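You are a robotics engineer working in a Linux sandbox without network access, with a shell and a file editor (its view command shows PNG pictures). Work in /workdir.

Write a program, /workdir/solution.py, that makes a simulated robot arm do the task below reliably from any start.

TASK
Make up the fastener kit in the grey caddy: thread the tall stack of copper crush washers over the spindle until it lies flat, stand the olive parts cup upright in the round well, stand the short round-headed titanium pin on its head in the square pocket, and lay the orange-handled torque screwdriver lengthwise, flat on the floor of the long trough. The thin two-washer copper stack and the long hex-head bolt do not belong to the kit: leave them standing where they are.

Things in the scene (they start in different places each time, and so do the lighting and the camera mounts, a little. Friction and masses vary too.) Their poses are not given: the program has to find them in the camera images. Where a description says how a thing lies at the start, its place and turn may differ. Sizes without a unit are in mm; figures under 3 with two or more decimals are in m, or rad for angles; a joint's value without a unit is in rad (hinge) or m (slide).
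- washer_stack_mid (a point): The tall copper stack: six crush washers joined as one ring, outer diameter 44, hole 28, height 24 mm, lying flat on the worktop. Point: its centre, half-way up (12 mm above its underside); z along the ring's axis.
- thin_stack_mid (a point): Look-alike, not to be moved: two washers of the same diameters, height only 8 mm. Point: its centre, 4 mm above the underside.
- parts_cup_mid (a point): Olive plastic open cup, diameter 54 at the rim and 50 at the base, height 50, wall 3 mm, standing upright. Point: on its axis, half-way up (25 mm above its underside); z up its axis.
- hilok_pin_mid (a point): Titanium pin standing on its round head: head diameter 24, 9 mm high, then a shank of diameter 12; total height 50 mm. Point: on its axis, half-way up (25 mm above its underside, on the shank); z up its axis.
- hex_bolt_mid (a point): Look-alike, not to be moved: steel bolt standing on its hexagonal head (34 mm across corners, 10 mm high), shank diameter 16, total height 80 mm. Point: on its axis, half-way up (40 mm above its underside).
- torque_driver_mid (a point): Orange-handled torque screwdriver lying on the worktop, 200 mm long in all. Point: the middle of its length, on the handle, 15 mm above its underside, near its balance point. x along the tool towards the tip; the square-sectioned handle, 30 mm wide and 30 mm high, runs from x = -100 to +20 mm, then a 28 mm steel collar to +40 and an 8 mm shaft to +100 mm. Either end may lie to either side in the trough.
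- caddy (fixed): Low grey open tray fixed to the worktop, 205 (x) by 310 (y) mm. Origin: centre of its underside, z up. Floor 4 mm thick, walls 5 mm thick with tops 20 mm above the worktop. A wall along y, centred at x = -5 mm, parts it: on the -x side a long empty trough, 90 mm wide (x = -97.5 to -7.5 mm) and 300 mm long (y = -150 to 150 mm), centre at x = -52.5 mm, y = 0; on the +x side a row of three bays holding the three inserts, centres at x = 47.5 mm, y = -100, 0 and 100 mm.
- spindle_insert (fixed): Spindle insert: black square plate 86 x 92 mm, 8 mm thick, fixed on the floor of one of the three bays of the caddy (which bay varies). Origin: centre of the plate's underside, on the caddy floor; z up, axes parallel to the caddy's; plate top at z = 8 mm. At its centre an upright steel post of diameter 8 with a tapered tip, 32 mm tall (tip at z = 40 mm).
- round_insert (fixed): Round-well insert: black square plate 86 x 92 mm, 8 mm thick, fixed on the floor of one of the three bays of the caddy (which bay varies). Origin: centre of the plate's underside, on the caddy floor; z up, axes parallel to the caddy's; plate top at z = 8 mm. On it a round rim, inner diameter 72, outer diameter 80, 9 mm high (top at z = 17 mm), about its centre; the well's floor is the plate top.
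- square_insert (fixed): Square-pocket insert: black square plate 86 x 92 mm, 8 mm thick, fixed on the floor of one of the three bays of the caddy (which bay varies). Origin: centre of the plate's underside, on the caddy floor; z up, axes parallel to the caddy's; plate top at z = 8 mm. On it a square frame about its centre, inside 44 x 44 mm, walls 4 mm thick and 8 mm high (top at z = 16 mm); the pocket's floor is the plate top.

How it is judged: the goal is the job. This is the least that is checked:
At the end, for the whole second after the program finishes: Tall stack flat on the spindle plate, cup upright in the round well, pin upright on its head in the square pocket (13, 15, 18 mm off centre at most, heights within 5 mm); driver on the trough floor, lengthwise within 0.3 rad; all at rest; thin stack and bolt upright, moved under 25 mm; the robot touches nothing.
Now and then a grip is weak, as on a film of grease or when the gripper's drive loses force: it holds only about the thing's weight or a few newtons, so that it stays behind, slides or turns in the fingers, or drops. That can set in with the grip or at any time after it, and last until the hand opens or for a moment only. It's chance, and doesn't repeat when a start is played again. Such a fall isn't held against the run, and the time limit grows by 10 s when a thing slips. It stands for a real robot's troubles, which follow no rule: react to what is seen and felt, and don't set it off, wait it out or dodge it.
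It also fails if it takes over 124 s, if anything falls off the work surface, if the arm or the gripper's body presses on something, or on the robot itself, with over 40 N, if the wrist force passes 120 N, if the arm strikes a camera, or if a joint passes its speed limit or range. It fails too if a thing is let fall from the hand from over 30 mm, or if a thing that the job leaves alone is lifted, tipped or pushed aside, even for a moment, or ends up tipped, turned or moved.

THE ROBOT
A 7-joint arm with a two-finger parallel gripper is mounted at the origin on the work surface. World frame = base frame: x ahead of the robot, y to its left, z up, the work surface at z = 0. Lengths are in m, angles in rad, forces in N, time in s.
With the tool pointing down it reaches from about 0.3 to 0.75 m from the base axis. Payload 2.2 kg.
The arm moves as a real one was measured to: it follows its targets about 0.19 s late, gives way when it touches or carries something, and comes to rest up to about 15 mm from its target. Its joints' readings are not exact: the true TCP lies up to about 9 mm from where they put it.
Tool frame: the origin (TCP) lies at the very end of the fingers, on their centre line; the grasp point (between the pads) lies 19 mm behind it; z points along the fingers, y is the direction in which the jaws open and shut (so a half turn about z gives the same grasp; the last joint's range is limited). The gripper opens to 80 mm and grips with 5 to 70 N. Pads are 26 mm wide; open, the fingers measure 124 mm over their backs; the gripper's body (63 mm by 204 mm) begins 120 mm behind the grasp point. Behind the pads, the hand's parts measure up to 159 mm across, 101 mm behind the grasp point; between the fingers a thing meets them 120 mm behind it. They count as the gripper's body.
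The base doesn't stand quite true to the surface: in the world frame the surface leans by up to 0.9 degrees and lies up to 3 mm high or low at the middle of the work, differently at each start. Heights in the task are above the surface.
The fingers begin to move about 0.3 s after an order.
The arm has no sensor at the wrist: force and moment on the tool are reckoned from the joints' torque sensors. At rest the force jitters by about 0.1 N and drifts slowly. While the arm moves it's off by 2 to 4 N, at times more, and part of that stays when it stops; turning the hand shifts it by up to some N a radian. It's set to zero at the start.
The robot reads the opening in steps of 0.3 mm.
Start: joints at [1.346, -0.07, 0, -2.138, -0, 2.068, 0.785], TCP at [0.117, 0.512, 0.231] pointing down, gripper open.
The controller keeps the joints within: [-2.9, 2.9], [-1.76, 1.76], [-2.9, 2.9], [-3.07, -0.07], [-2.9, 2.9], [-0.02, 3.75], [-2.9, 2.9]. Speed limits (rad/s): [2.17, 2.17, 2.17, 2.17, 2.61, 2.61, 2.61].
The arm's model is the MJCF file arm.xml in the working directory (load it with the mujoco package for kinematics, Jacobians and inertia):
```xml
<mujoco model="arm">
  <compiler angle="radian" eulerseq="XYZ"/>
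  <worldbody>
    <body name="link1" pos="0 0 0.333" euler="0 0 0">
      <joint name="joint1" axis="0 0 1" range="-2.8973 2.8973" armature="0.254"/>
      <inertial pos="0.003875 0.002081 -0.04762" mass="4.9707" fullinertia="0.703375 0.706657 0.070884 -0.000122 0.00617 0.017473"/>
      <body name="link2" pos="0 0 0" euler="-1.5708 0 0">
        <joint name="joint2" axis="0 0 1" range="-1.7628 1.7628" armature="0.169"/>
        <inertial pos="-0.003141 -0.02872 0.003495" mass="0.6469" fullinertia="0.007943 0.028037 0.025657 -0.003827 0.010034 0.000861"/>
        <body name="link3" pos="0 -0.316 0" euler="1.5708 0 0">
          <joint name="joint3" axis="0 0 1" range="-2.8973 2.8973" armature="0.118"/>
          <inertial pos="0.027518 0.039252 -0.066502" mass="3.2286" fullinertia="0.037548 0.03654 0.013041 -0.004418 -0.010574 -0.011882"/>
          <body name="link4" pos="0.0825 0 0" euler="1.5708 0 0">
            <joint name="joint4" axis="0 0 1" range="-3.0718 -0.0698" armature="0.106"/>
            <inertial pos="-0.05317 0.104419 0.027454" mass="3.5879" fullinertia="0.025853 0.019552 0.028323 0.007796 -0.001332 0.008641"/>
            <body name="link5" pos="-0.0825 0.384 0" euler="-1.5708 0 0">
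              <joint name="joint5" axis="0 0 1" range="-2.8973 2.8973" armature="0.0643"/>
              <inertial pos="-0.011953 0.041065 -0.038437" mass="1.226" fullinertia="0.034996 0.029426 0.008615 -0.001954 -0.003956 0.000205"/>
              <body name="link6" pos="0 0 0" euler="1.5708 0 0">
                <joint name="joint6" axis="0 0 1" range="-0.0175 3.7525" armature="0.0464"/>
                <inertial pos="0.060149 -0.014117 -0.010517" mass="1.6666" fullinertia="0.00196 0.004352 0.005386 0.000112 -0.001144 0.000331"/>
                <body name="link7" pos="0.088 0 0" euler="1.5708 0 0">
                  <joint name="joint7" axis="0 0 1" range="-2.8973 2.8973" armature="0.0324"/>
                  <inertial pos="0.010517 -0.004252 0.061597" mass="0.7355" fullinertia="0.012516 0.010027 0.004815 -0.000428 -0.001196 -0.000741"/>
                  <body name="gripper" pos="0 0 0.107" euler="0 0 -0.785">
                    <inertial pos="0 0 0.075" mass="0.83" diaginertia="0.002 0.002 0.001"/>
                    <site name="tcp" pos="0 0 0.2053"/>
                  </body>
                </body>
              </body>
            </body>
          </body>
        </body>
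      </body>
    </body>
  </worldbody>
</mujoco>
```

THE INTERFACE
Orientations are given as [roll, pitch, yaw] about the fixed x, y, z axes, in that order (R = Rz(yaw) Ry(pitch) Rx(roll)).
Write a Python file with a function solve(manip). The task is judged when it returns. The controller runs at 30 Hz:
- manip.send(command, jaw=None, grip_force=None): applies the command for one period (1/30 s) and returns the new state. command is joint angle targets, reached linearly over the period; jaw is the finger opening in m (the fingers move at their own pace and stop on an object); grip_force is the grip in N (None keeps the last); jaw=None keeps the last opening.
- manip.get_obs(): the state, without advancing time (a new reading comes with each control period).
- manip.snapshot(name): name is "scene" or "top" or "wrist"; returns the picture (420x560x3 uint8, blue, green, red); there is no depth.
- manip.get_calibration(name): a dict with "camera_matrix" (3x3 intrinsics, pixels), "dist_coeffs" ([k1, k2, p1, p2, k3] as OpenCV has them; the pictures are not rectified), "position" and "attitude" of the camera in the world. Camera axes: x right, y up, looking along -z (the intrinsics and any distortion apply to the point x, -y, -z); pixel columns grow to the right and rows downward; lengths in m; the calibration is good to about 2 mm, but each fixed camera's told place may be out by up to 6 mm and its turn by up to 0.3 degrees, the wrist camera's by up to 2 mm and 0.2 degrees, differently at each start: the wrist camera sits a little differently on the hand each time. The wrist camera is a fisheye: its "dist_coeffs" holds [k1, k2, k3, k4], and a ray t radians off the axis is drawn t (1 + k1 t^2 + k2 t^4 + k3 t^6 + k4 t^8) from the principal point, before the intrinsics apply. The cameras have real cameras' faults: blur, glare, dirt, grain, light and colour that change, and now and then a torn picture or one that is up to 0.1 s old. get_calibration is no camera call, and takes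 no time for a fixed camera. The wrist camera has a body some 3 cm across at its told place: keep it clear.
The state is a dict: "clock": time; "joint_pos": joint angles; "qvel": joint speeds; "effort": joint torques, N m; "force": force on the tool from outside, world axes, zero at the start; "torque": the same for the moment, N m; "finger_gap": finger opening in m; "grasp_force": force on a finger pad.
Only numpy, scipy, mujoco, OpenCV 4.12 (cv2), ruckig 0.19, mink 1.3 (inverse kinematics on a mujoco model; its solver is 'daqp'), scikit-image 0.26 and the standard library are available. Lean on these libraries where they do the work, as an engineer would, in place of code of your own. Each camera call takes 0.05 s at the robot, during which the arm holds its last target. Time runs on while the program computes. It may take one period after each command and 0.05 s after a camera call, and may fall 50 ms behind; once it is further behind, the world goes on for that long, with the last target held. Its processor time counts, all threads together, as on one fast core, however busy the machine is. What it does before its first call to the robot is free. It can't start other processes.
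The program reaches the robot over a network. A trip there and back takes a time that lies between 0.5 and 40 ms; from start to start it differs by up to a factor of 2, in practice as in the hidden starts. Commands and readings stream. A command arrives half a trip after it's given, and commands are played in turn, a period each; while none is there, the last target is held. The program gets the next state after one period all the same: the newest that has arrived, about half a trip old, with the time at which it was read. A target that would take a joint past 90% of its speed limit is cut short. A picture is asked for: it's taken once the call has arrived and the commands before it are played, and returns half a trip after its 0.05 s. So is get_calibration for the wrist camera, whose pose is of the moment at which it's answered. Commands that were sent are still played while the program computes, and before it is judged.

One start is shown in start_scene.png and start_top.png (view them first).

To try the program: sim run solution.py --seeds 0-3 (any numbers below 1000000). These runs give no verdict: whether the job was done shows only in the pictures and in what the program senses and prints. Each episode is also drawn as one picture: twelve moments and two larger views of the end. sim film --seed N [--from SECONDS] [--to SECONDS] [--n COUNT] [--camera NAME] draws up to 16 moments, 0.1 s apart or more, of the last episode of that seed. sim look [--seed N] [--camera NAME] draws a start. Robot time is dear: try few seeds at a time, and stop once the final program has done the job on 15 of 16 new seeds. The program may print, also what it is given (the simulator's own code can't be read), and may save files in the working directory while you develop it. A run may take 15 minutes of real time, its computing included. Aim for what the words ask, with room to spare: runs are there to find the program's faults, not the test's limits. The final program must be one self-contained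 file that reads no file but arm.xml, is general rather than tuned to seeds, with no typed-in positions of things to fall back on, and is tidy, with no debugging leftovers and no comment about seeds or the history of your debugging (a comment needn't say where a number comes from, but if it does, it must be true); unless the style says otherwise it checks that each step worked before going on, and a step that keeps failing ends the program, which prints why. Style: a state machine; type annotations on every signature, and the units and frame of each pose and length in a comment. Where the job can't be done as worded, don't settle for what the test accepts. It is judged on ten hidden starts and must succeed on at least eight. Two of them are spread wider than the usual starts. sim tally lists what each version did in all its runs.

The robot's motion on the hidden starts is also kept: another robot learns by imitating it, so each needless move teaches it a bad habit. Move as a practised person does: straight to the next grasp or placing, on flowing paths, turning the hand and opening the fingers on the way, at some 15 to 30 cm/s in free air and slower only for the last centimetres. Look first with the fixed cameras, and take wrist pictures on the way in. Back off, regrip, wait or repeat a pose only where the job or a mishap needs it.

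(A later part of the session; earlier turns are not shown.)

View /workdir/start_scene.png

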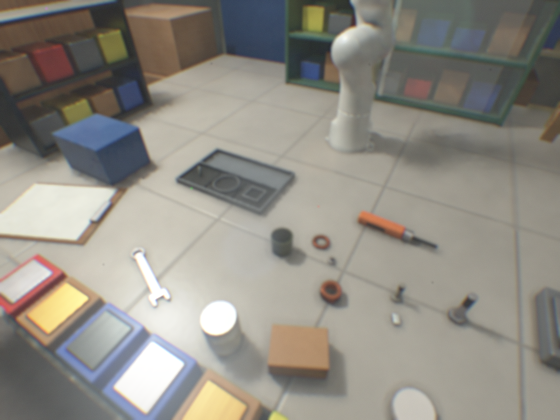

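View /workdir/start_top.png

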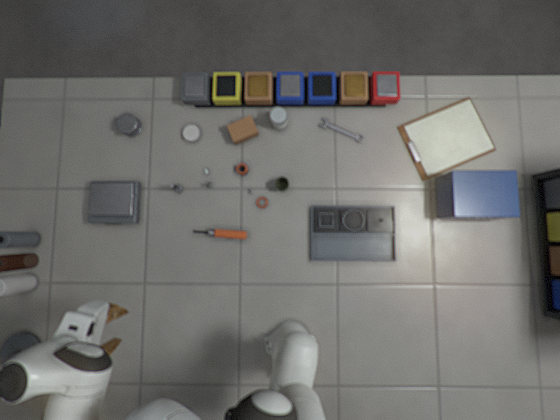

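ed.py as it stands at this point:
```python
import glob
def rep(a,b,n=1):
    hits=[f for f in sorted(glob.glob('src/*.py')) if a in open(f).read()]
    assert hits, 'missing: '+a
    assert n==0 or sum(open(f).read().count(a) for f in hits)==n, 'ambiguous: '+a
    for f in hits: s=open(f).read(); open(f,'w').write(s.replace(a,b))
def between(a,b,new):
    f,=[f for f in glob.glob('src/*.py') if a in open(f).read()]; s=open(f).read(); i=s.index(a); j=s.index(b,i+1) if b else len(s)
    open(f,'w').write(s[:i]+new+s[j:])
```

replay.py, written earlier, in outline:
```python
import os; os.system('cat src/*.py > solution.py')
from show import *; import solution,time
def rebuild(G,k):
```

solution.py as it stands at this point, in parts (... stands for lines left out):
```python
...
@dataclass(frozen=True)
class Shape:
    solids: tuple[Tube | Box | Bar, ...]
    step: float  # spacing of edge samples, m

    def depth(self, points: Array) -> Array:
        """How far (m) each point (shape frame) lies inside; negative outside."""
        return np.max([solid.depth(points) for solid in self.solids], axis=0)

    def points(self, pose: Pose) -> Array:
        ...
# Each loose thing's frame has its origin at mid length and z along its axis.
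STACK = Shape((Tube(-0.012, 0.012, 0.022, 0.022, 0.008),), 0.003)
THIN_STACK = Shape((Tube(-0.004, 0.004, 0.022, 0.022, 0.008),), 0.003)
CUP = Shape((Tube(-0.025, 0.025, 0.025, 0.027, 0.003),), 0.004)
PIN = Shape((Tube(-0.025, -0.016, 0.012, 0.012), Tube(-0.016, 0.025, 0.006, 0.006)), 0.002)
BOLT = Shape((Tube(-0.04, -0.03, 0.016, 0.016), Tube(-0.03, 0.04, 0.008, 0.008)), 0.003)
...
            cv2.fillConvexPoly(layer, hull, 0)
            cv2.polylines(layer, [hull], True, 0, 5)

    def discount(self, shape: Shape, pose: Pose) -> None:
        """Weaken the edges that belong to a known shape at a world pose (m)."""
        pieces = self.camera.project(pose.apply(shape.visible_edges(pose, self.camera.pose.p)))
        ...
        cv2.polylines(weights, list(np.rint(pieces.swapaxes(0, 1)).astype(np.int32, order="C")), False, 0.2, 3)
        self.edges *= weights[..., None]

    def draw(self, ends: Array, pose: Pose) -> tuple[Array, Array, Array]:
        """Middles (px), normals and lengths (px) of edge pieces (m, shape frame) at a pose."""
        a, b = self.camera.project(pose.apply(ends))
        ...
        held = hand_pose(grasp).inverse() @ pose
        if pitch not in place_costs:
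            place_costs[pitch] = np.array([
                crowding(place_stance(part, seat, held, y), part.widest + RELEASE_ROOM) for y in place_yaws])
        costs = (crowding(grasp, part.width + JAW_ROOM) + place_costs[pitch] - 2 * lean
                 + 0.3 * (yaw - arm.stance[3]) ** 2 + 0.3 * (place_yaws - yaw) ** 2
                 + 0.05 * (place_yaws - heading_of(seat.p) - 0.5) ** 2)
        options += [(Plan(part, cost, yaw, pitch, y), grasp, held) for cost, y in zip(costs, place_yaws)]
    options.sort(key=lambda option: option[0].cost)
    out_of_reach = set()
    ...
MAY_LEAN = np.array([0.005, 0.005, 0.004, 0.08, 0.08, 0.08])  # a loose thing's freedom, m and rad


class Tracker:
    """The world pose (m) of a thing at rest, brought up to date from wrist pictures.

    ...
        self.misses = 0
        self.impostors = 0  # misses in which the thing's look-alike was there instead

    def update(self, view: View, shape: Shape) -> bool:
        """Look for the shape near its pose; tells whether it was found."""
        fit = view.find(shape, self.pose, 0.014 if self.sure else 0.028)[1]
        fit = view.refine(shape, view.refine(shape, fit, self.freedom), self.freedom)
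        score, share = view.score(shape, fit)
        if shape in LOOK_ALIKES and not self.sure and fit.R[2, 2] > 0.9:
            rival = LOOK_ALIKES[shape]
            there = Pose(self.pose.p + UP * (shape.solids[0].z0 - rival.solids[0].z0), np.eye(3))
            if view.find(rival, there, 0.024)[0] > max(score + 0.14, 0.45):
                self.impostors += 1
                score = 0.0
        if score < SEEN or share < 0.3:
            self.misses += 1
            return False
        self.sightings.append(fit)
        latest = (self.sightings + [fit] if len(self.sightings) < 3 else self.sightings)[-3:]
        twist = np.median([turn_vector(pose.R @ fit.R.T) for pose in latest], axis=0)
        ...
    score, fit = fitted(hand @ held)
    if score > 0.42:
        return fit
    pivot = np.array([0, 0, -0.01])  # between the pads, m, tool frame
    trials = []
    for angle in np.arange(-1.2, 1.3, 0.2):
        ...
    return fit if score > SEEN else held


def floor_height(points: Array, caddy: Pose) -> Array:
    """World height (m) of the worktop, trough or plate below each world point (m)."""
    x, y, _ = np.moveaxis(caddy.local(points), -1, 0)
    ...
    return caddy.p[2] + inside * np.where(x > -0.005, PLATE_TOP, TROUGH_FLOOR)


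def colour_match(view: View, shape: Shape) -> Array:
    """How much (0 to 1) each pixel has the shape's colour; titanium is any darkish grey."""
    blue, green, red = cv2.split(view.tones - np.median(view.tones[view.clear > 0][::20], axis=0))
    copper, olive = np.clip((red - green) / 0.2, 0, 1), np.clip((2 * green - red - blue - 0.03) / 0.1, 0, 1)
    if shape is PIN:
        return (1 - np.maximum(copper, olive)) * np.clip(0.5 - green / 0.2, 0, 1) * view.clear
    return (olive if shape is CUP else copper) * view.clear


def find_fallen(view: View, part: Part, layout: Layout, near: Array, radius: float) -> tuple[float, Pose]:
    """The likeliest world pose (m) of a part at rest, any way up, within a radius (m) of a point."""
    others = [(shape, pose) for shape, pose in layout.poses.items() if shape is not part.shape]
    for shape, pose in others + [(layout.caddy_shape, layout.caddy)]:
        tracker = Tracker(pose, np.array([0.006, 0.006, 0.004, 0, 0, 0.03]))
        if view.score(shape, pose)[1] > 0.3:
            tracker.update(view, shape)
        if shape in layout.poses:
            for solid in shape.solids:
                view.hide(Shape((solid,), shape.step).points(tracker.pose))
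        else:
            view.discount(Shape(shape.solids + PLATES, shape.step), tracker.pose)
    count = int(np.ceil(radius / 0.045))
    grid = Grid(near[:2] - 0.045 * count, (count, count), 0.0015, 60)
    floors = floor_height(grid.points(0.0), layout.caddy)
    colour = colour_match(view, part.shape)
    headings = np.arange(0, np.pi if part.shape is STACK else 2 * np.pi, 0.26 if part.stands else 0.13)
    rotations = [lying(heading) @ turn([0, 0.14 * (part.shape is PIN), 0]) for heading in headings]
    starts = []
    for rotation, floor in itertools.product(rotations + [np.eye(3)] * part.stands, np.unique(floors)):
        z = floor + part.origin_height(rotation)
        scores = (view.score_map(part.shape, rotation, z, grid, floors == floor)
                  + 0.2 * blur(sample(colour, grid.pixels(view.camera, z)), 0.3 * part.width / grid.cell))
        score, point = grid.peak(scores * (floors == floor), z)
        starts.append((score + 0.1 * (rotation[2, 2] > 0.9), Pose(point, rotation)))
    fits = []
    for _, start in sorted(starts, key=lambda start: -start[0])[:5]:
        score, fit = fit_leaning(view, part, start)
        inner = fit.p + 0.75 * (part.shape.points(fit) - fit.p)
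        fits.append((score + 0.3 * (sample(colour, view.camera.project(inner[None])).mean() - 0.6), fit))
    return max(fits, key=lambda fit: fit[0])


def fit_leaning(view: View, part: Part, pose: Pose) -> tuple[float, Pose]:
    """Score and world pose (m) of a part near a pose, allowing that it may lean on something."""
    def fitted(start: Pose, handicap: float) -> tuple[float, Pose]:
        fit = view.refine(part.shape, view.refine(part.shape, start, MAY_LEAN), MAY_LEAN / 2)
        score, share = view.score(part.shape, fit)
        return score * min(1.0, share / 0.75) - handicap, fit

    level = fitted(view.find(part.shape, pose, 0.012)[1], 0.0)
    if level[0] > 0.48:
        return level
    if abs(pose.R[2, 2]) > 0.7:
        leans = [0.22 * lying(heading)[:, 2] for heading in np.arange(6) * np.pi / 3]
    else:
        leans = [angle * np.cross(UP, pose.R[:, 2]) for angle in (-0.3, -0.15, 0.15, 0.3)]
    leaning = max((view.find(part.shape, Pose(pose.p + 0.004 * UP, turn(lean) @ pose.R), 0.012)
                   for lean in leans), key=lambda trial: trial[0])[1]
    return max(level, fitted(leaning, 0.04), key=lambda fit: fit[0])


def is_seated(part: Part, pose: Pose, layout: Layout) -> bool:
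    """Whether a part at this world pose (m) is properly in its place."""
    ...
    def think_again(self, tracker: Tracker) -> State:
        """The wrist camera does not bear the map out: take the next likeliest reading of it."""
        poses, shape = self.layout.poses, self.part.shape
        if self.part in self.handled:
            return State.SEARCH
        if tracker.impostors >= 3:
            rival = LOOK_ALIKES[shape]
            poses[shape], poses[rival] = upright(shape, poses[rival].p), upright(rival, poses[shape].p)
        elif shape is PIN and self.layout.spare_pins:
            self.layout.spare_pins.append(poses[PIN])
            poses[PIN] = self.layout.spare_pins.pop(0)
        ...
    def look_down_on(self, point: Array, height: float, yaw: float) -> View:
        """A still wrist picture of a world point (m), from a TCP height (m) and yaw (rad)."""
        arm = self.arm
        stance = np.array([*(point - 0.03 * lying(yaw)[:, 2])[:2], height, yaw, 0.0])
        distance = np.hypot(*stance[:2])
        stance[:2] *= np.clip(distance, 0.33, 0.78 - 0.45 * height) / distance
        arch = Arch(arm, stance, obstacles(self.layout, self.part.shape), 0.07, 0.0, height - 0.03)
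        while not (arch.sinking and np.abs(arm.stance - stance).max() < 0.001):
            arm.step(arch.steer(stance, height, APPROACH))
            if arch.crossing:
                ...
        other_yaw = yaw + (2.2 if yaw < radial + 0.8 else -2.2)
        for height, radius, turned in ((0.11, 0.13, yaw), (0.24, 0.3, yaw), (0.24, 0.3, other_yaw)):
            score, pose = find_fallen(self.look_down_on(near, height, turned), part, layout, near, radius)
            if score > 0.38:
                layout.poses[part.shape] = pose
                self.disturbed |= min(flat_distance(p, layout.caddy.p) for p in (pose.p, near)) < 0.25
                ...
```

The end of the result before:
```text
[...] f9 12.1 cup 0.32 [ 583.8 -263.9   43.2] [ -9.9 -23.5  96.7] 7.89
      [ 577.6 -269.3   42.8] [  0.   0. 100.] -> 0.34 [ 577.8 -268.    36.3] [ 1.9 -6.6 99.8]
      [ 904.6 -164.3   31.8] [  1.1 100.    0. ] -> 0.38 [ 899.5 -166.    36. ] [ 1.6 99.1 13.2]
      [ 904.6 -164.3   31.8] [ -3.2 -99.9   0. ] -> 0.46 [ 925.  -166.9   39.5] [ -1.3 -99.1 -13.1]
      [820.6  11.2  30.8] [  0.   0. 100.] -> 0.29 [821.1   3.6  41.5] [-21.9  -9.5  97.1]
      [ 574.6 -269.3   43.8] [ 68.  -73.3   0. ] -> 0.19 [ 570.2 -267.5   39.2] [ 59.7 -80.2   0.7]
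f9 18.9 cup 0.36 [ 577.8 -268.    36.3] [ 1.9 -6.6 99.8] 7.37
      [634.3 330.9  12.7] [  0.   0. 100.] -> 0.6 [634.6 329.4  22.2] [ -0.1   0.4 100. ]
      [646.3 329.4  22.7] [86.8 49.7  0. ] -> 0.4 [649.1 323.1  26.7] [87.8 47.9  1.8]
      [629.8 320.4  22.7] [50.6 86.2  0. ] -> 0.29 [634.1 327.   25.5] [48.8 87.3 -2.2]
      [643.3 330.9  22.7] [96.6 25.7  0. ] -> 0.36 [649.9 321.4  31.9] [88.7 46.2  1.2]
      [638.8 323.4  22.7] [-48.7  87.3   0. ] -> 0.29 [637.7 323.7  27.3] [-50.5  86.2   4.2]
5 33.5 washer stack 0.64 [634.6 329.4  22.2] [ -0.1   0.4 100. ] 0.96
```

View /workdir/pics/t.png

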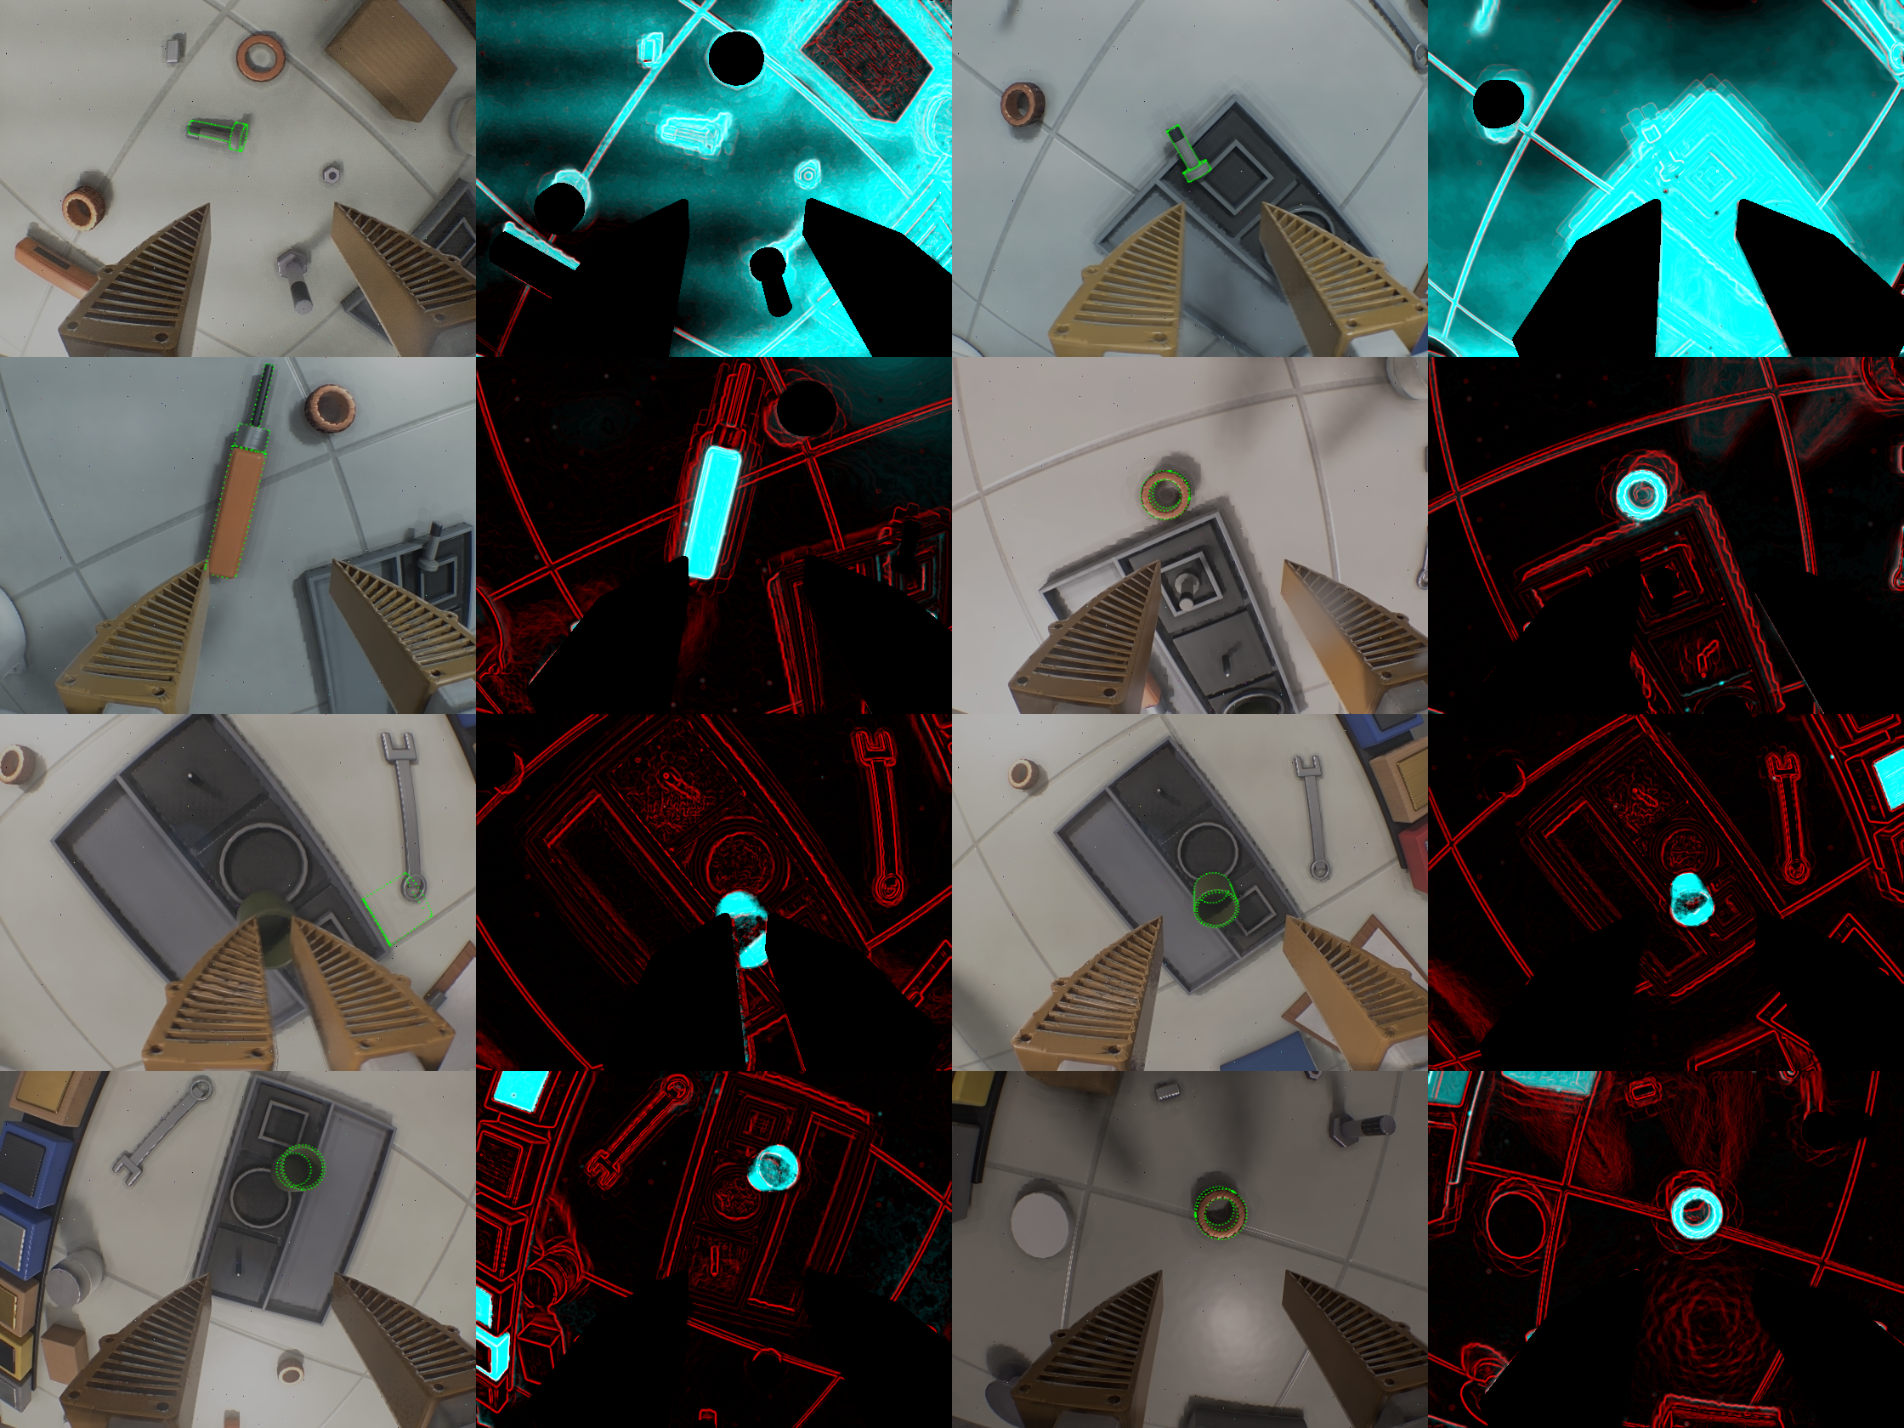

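```bash
cd /workdir; python - <<'E'
from ed import *
rep("CUP = Shape((Tube(-0.025, 0.025, 0.025, 0.027, 0.003),), 0.004)","CUP = Shape((Tube(-0.025, 0.025, 0.025, 0.027, 0.003),), 0.004, (Tube(-0.026, -0.019, 0.0235, 0.0235),))")
rep("    step: float  # spacing of edge samples, m\n","    step: float  # spacing of edge samples, m\n    fillers: tuple[Tube, ...] = ()  # solids that hide edges but show none of their own\n")
rep("for solid in self.solids], axis=0)","for solid in self.solids + self.fillers], axis=0)")
between("    def discount(self","    def draw(self",'''    def hide_edges(self, shape: Shape, pose: Pose) -> None:
        """Leave out the edges that belong to a known shape at a world pose (m)."""
        pieces = self.camera.project(pose.apply(shape.visible_edges(pose, self.camera.pose.p)))
        pieces = list(np.rint(pieces.swapaxes(0, 1)).astype(np.int32, order="C"))
        for layer in (self.edges, self.clear):
            cv2.polylines(layer, pieces, False, 0, 2)

''')
between("    def update(self, view","        self.sightings.append(fit)",'''    def update(self, view: View, shape: Shape) -> bool:
        """Look for the shape near its pose; tells whether it was found."""
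        fit = view.find(shape, self.pose, 0.014 if self.sure else 0.028)[1]
        fit = view.refine(shape, view.refine(shape, fit, self.freedom), self.freedom)
        score = view.score(shape, fit)[0]
        rival = None if self.sure else look_alike(shape, self.pose)
        if rival and view.find(*rival, 0.024)[0] > max(score + 0.14, 0.45):
            self.impostors += 1
            score = 0.0
        if score < SEEN:
            self.misses += 1
            return False
''')
rep("class Tracker:",'''def look_alike(shape: Shape, pose: Pose) -> tuple[Shape, Pose] | None:
    """What might be taken for the shape at a world pose (m), and its pose."""
    if shape in LOOK_ALIKES and pose.R[2, 2] > 0.9:
        other = LOOK_ALIKES[shape]
        return other, Pose(pose.p + UP * (shape.solids[0].z0 - other.solids[0].z0), np.eye(3))
    if shape in (CUP, PIN) and abs(pose.R[2, 2]) < 0.7:
        return shape, Pose(pose.p, turn(UP * np.pi) @ pose.R)
    return None


class Tracker:''')
rep('''        if self.part in self.handled:
            return State.SEARCH
        if tracker.impostors >= 3:
            rival = LOOK_ALIKES[shape]
            poses[shape], poses[rival] = upright(shape, poses[rival].p), upright(rival, poses[shape].p)
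''','''        rival = look_alike(shape, poses[shape]) if tracker.impostors >= 3 else None
        if rival and rival[0] is shape:
            poses[shape] = rival[1]
        elif self.part in self.handled:
            return State.SEARCH
        elif rival:
            poses[shape], poses[rival[0]] = upright(shape, poses[rival[0]].p), rival[1]
''')
between("    pivot = np.array([0, 0, -0.01])","def floor_height",'''
    def best_of(starts: Iterable[Pose]) -> Pose:
        trials = [view.find(part.shape, hand @ start, 0.008) for start in starts]
        found = [(match, hand.inverse() @ pose) for match, pose in trials]
        return max(found, key=lambda trial: trial[0] - 20 * abs(trial[1].p[1]))[1]

    moved = best_of(Pose(np.array([0, 0, z]), held.R) for z in np.arange(-0.01, part.width / 2, 0.006))
    pivot = Pose(np.array([0, 0, -0.01]), np.eye(3))  # between the pads, m, tool frame
    swings = np.arange(-0.4, 0.5, 0.2) if part.stands else np.arange(-0.9, 1.0, 0.15)  # rad
    moved = best_of([moved] + [Pose(pivot.p, turn([0, swing, 0])) @ pivot.inverse()
                               @ (moved if part.stands else held) for swing in swings])
    moved_score, moved = fitted(hand @ moved)
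    if moved_score > max(score + 0.08, SEEN) and abs(moved.p[1]) < 0.004:
        return moved
    return fit if score > SEEN else held


''')
between("def colour_match","def fit_leaning",'''def colour_match(view: View, shape: Shape) -> Array:
    """How much (0 to 1) each pixel has the colour of the cup, or else of copper and orange."""
    blue, green, red = cv2.split(view.tones - np.median(view.tones[view.clear > 0][::20], axis=0))
    amount = (2 * green - red - blue - 0.03) / 0.1 if shape is CUP else (red - green) / 0.2
    return np.clip(amount, 0, 1) * view.clear


def hide_known(view: View, layout: Layout, but: Shape) -> None:
    """Mask the other things out, and for the pin, which has no colour to go by, the caddy's edges."""
    for shape, pose in [*layout.poses.items(), (layout.caddy_shape, layout.caddy)]:
        tracker = Tracker(pose, CADDY_FREEDOM)
        if shape is but or view.score(shape, pose)[1] < 0.05:
            continue
        tracker.update(view, shape)
        if shape in layout.poses:
            for solid in shape.solids:
                view.hide(Shape((solid,), shape.step).points(tracker.pose))
        elif but is PIN:
            view.hide_edges(Shape(shape.solids + PLATES, shape.step), tracker.pose)


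def find_fallen(view: View, part: Part, layout: Layout, near: Array, radius: float) -> tuple[float, Pose]:
    """Score and world pose (m) of a part at rest, any way up, within about a radius (m) of a point."""
    shape, eye = part.shape, view.camera.pose.p
    body = Shape(shape.solids[:1], shape.step)  # the coloured piece
    hide_known(view, layout, shape)
    colour = colour_match(view, shape)
    count = int(np.ceil(radius / 0.045))
    grid = Grid(near[:2] - 0.045 * count, (count, count), 0.0015, 60)
    cells = grid.points(0.0)
    reachable = np.hypot(cells[..., 0], cells[..., 1]) < 0.82
    level = layout.caddy.p[2] + 0.006  # between the worktop and the plates, m
    plan = sample(colour, grid.pixels(view.camera, level + 0.02))
    size = part.width / grid.cell
    blob = grid.peak((blur(plan, 0.4 * size) - blur(plan, size)) * reachable, level + 0.02)[1]
    wanted = reachable & (np.linalg.norm((cells - blob)[..., :2], axis=-1)
                          < {PIN: np.inf, DRIVER: 0.1}.get(shape, 0.02))

    headings = np.arange(0, 2 * np.pi, 0.26 if part.stands else 0.13)
    rotations = [lying(heading) @ turn([0, 0.14 * (shape is PIN), 0]) for heading in headings]
    starts = []
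    for rotation in rotations + [np.eye(3)] * part.stands + [turn([np.pi, 0, 0])] * (shape is CUP):
        rise = part.origin_height(rotation)
        score, point = grid.peak(view.score_map(shape, rotation, level + rise, grid, wanted) * wanted,
                                 level + rise)
        point = eye + (point - eye) * (floor_height(point, layout.caddy) + rise - eye[2]) / (point[2] - eye[2])
        starts.append((score + (abs(rotation[2, 2]) > 0.9), Pose(point, rotation)))

    def colour_contrast(pose: Pose) -> float:
        inside = np.zeros(colour.shape, np.uint8)
        cv2.fillConvexPoly(inside, cv2.convexHull(view.camera.project(body.points(pose)).astype(np.int32)), 1)
        around = cv2.dilate(inside, np.ones((15, 15), np.uint8)) - inside
        return cv2.mean(colour, inside)[0] - 2 * cv2.mean(colour, around)[0]

    fits = [fit_leaning(view, part, start) for _, start in sorted(starts, key=lambda start: -start[0])[:7]]
    if shape is not PIN:
        fits = [(score + 0.5 * (colour_contrast(pose) - 0.45), pose) for score, pose in fits]
    return max(fits, key=lambda fit: fit[0])


''')
between("def floor_height","def colour_match",'''def floor_height(point: Array, caddy: Pose) -> float:
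    """World height (m) of the worktop, trough or plate below a world point (m)."""
    x, y, _ = caddy.local(point)
    inside = abs(x) < 0.1025 and abs(y) < 0.155
    return caddy.p[2] + inside * (PLATE_TOP if x > -0.005 else TROUGH_FLOOR)


''')
rep("leans = [0.22 * lying(heading)[:, 2] for heading in np.arange(6) * np.pi / 3]","leans = [angle * lying(2 * np.pi * k / count)[:, 2]\n                 for angle, count in ((0.22, 6), (0.45, 10)) for k in range(count)]")
rep("while not (arch.sinking and np.abs(arm.stance - stance).max() < 0.001):","deadline = arm.clock + 6.0\n        while arm.clock < deadline and (np.abs(arm.stance - stance).max() > 0.001 or arm.gap < 0.06):")
rep("if score > 0.38:","if score > SEEN:")
rep("(point - 0.03 * lying(yaw)","(point - 0.04 * lying(yaw)")
rep('''for y in place_yaws])
''','''for y in place_yaws])
            if fallen:  # the tilted hand hides what is behind it, so have the caddy ahead
                ahead = np.cos(place_yaws - heading_of(layout.caddy.p - seat.p)) * np.sign(pitch)
                place_costs[pitch] -= 0.5 * ahead
''')
E
python replay.py f6 f7 f8 f9 5; cat > t7.py <<'E'
from replay import *
G=loadr('f8'); held=Pose(np.array([0,0,-.005]),np.diag([1.,-1,-1]))
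for k,p in enumerate(G['pics']):
    if 8<p[2]['clock']<11:
        v,hand,L,part,st,im,t=rebuild(G,k); t0=time.process_time(); held=pose_in_hand(v,hand,part,held); print(t,held.p*1e3,held.R[:,2]*100,round(v.score(CUP,hand@held)[0],2),round(time.process_time()-t0,3))
E
python t7.py
```

View /workdir/pics/t.png

```text
f6 17.2 pin 0.44 [685.1 286.6  14.5] [-98.3   3.2 -18. ] 1.78
f7 17.9 pin 0.62 [ 562.9 -120.6   18.4] [41.4 90.7 -8. ] 1.68
f7 26.8 driver 0.84 [414.3  21.8  15.1] [60.  80.   1.5] 4.59
f8 40.5 washer stack 0.56 [497.  -69.3  10.4] [ 0.5  7.3 99.7] 0.57
f9 9.1 cup 0.28 [ 583.9 -249.7   49. ] [  4.9   5.2 -99.7] 0.76
f9 12.1 cup 0.69 [ 583.4 -265.    38.3] [ -9.  -22.6  97. ] 0.7
f9 18.9 cup 0.64 [ 582.6 -264.2   56.7] [  0.   13.3 -99.1] 0.8
5 33.5 washer stack 0.7 [634.6 329.5  22.1] [ -0.5   1.1 100. ] 0.43
8.275 [-3.  -0.6 -4.5] [   2.2    0.  -100. ] 0.61 0.004
8.4583 [-2.5 -0.8 -5.1] [   1.3    0.  -100. ] 0.61 0.004
8.6417 [12.5 -1.  12.2] [ 18.9  -0.  -98.2] 0.45 0.05
8.85 [-8.  -1.  20.8] [   2.4   -0.  -100. ] 0.7 0.05
9.3167 [-5.8 -0.9 23.1] [-10.8  -0.  -99.4] 0.7 0.004
9.5167 [-4.6 -1.  21.3] [-12.2   0.  -99.2] 0.67 0.004
9.825 [-4.8 -1.  21.4] [-11.7   0.  -99.3] 0.65 0.004
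10.1333 [-4.6 -1.1 21.2] [-12.    0.  -99.3] 0.72 0.004
10.3833 [-7.8 -0.9 21.6] [   0.5    0.  -100. ] 0.74 0.004
10.8417 [-5.9 -1.  22. ] [ -8.    0.  -99.7] 0.7 0.004
```

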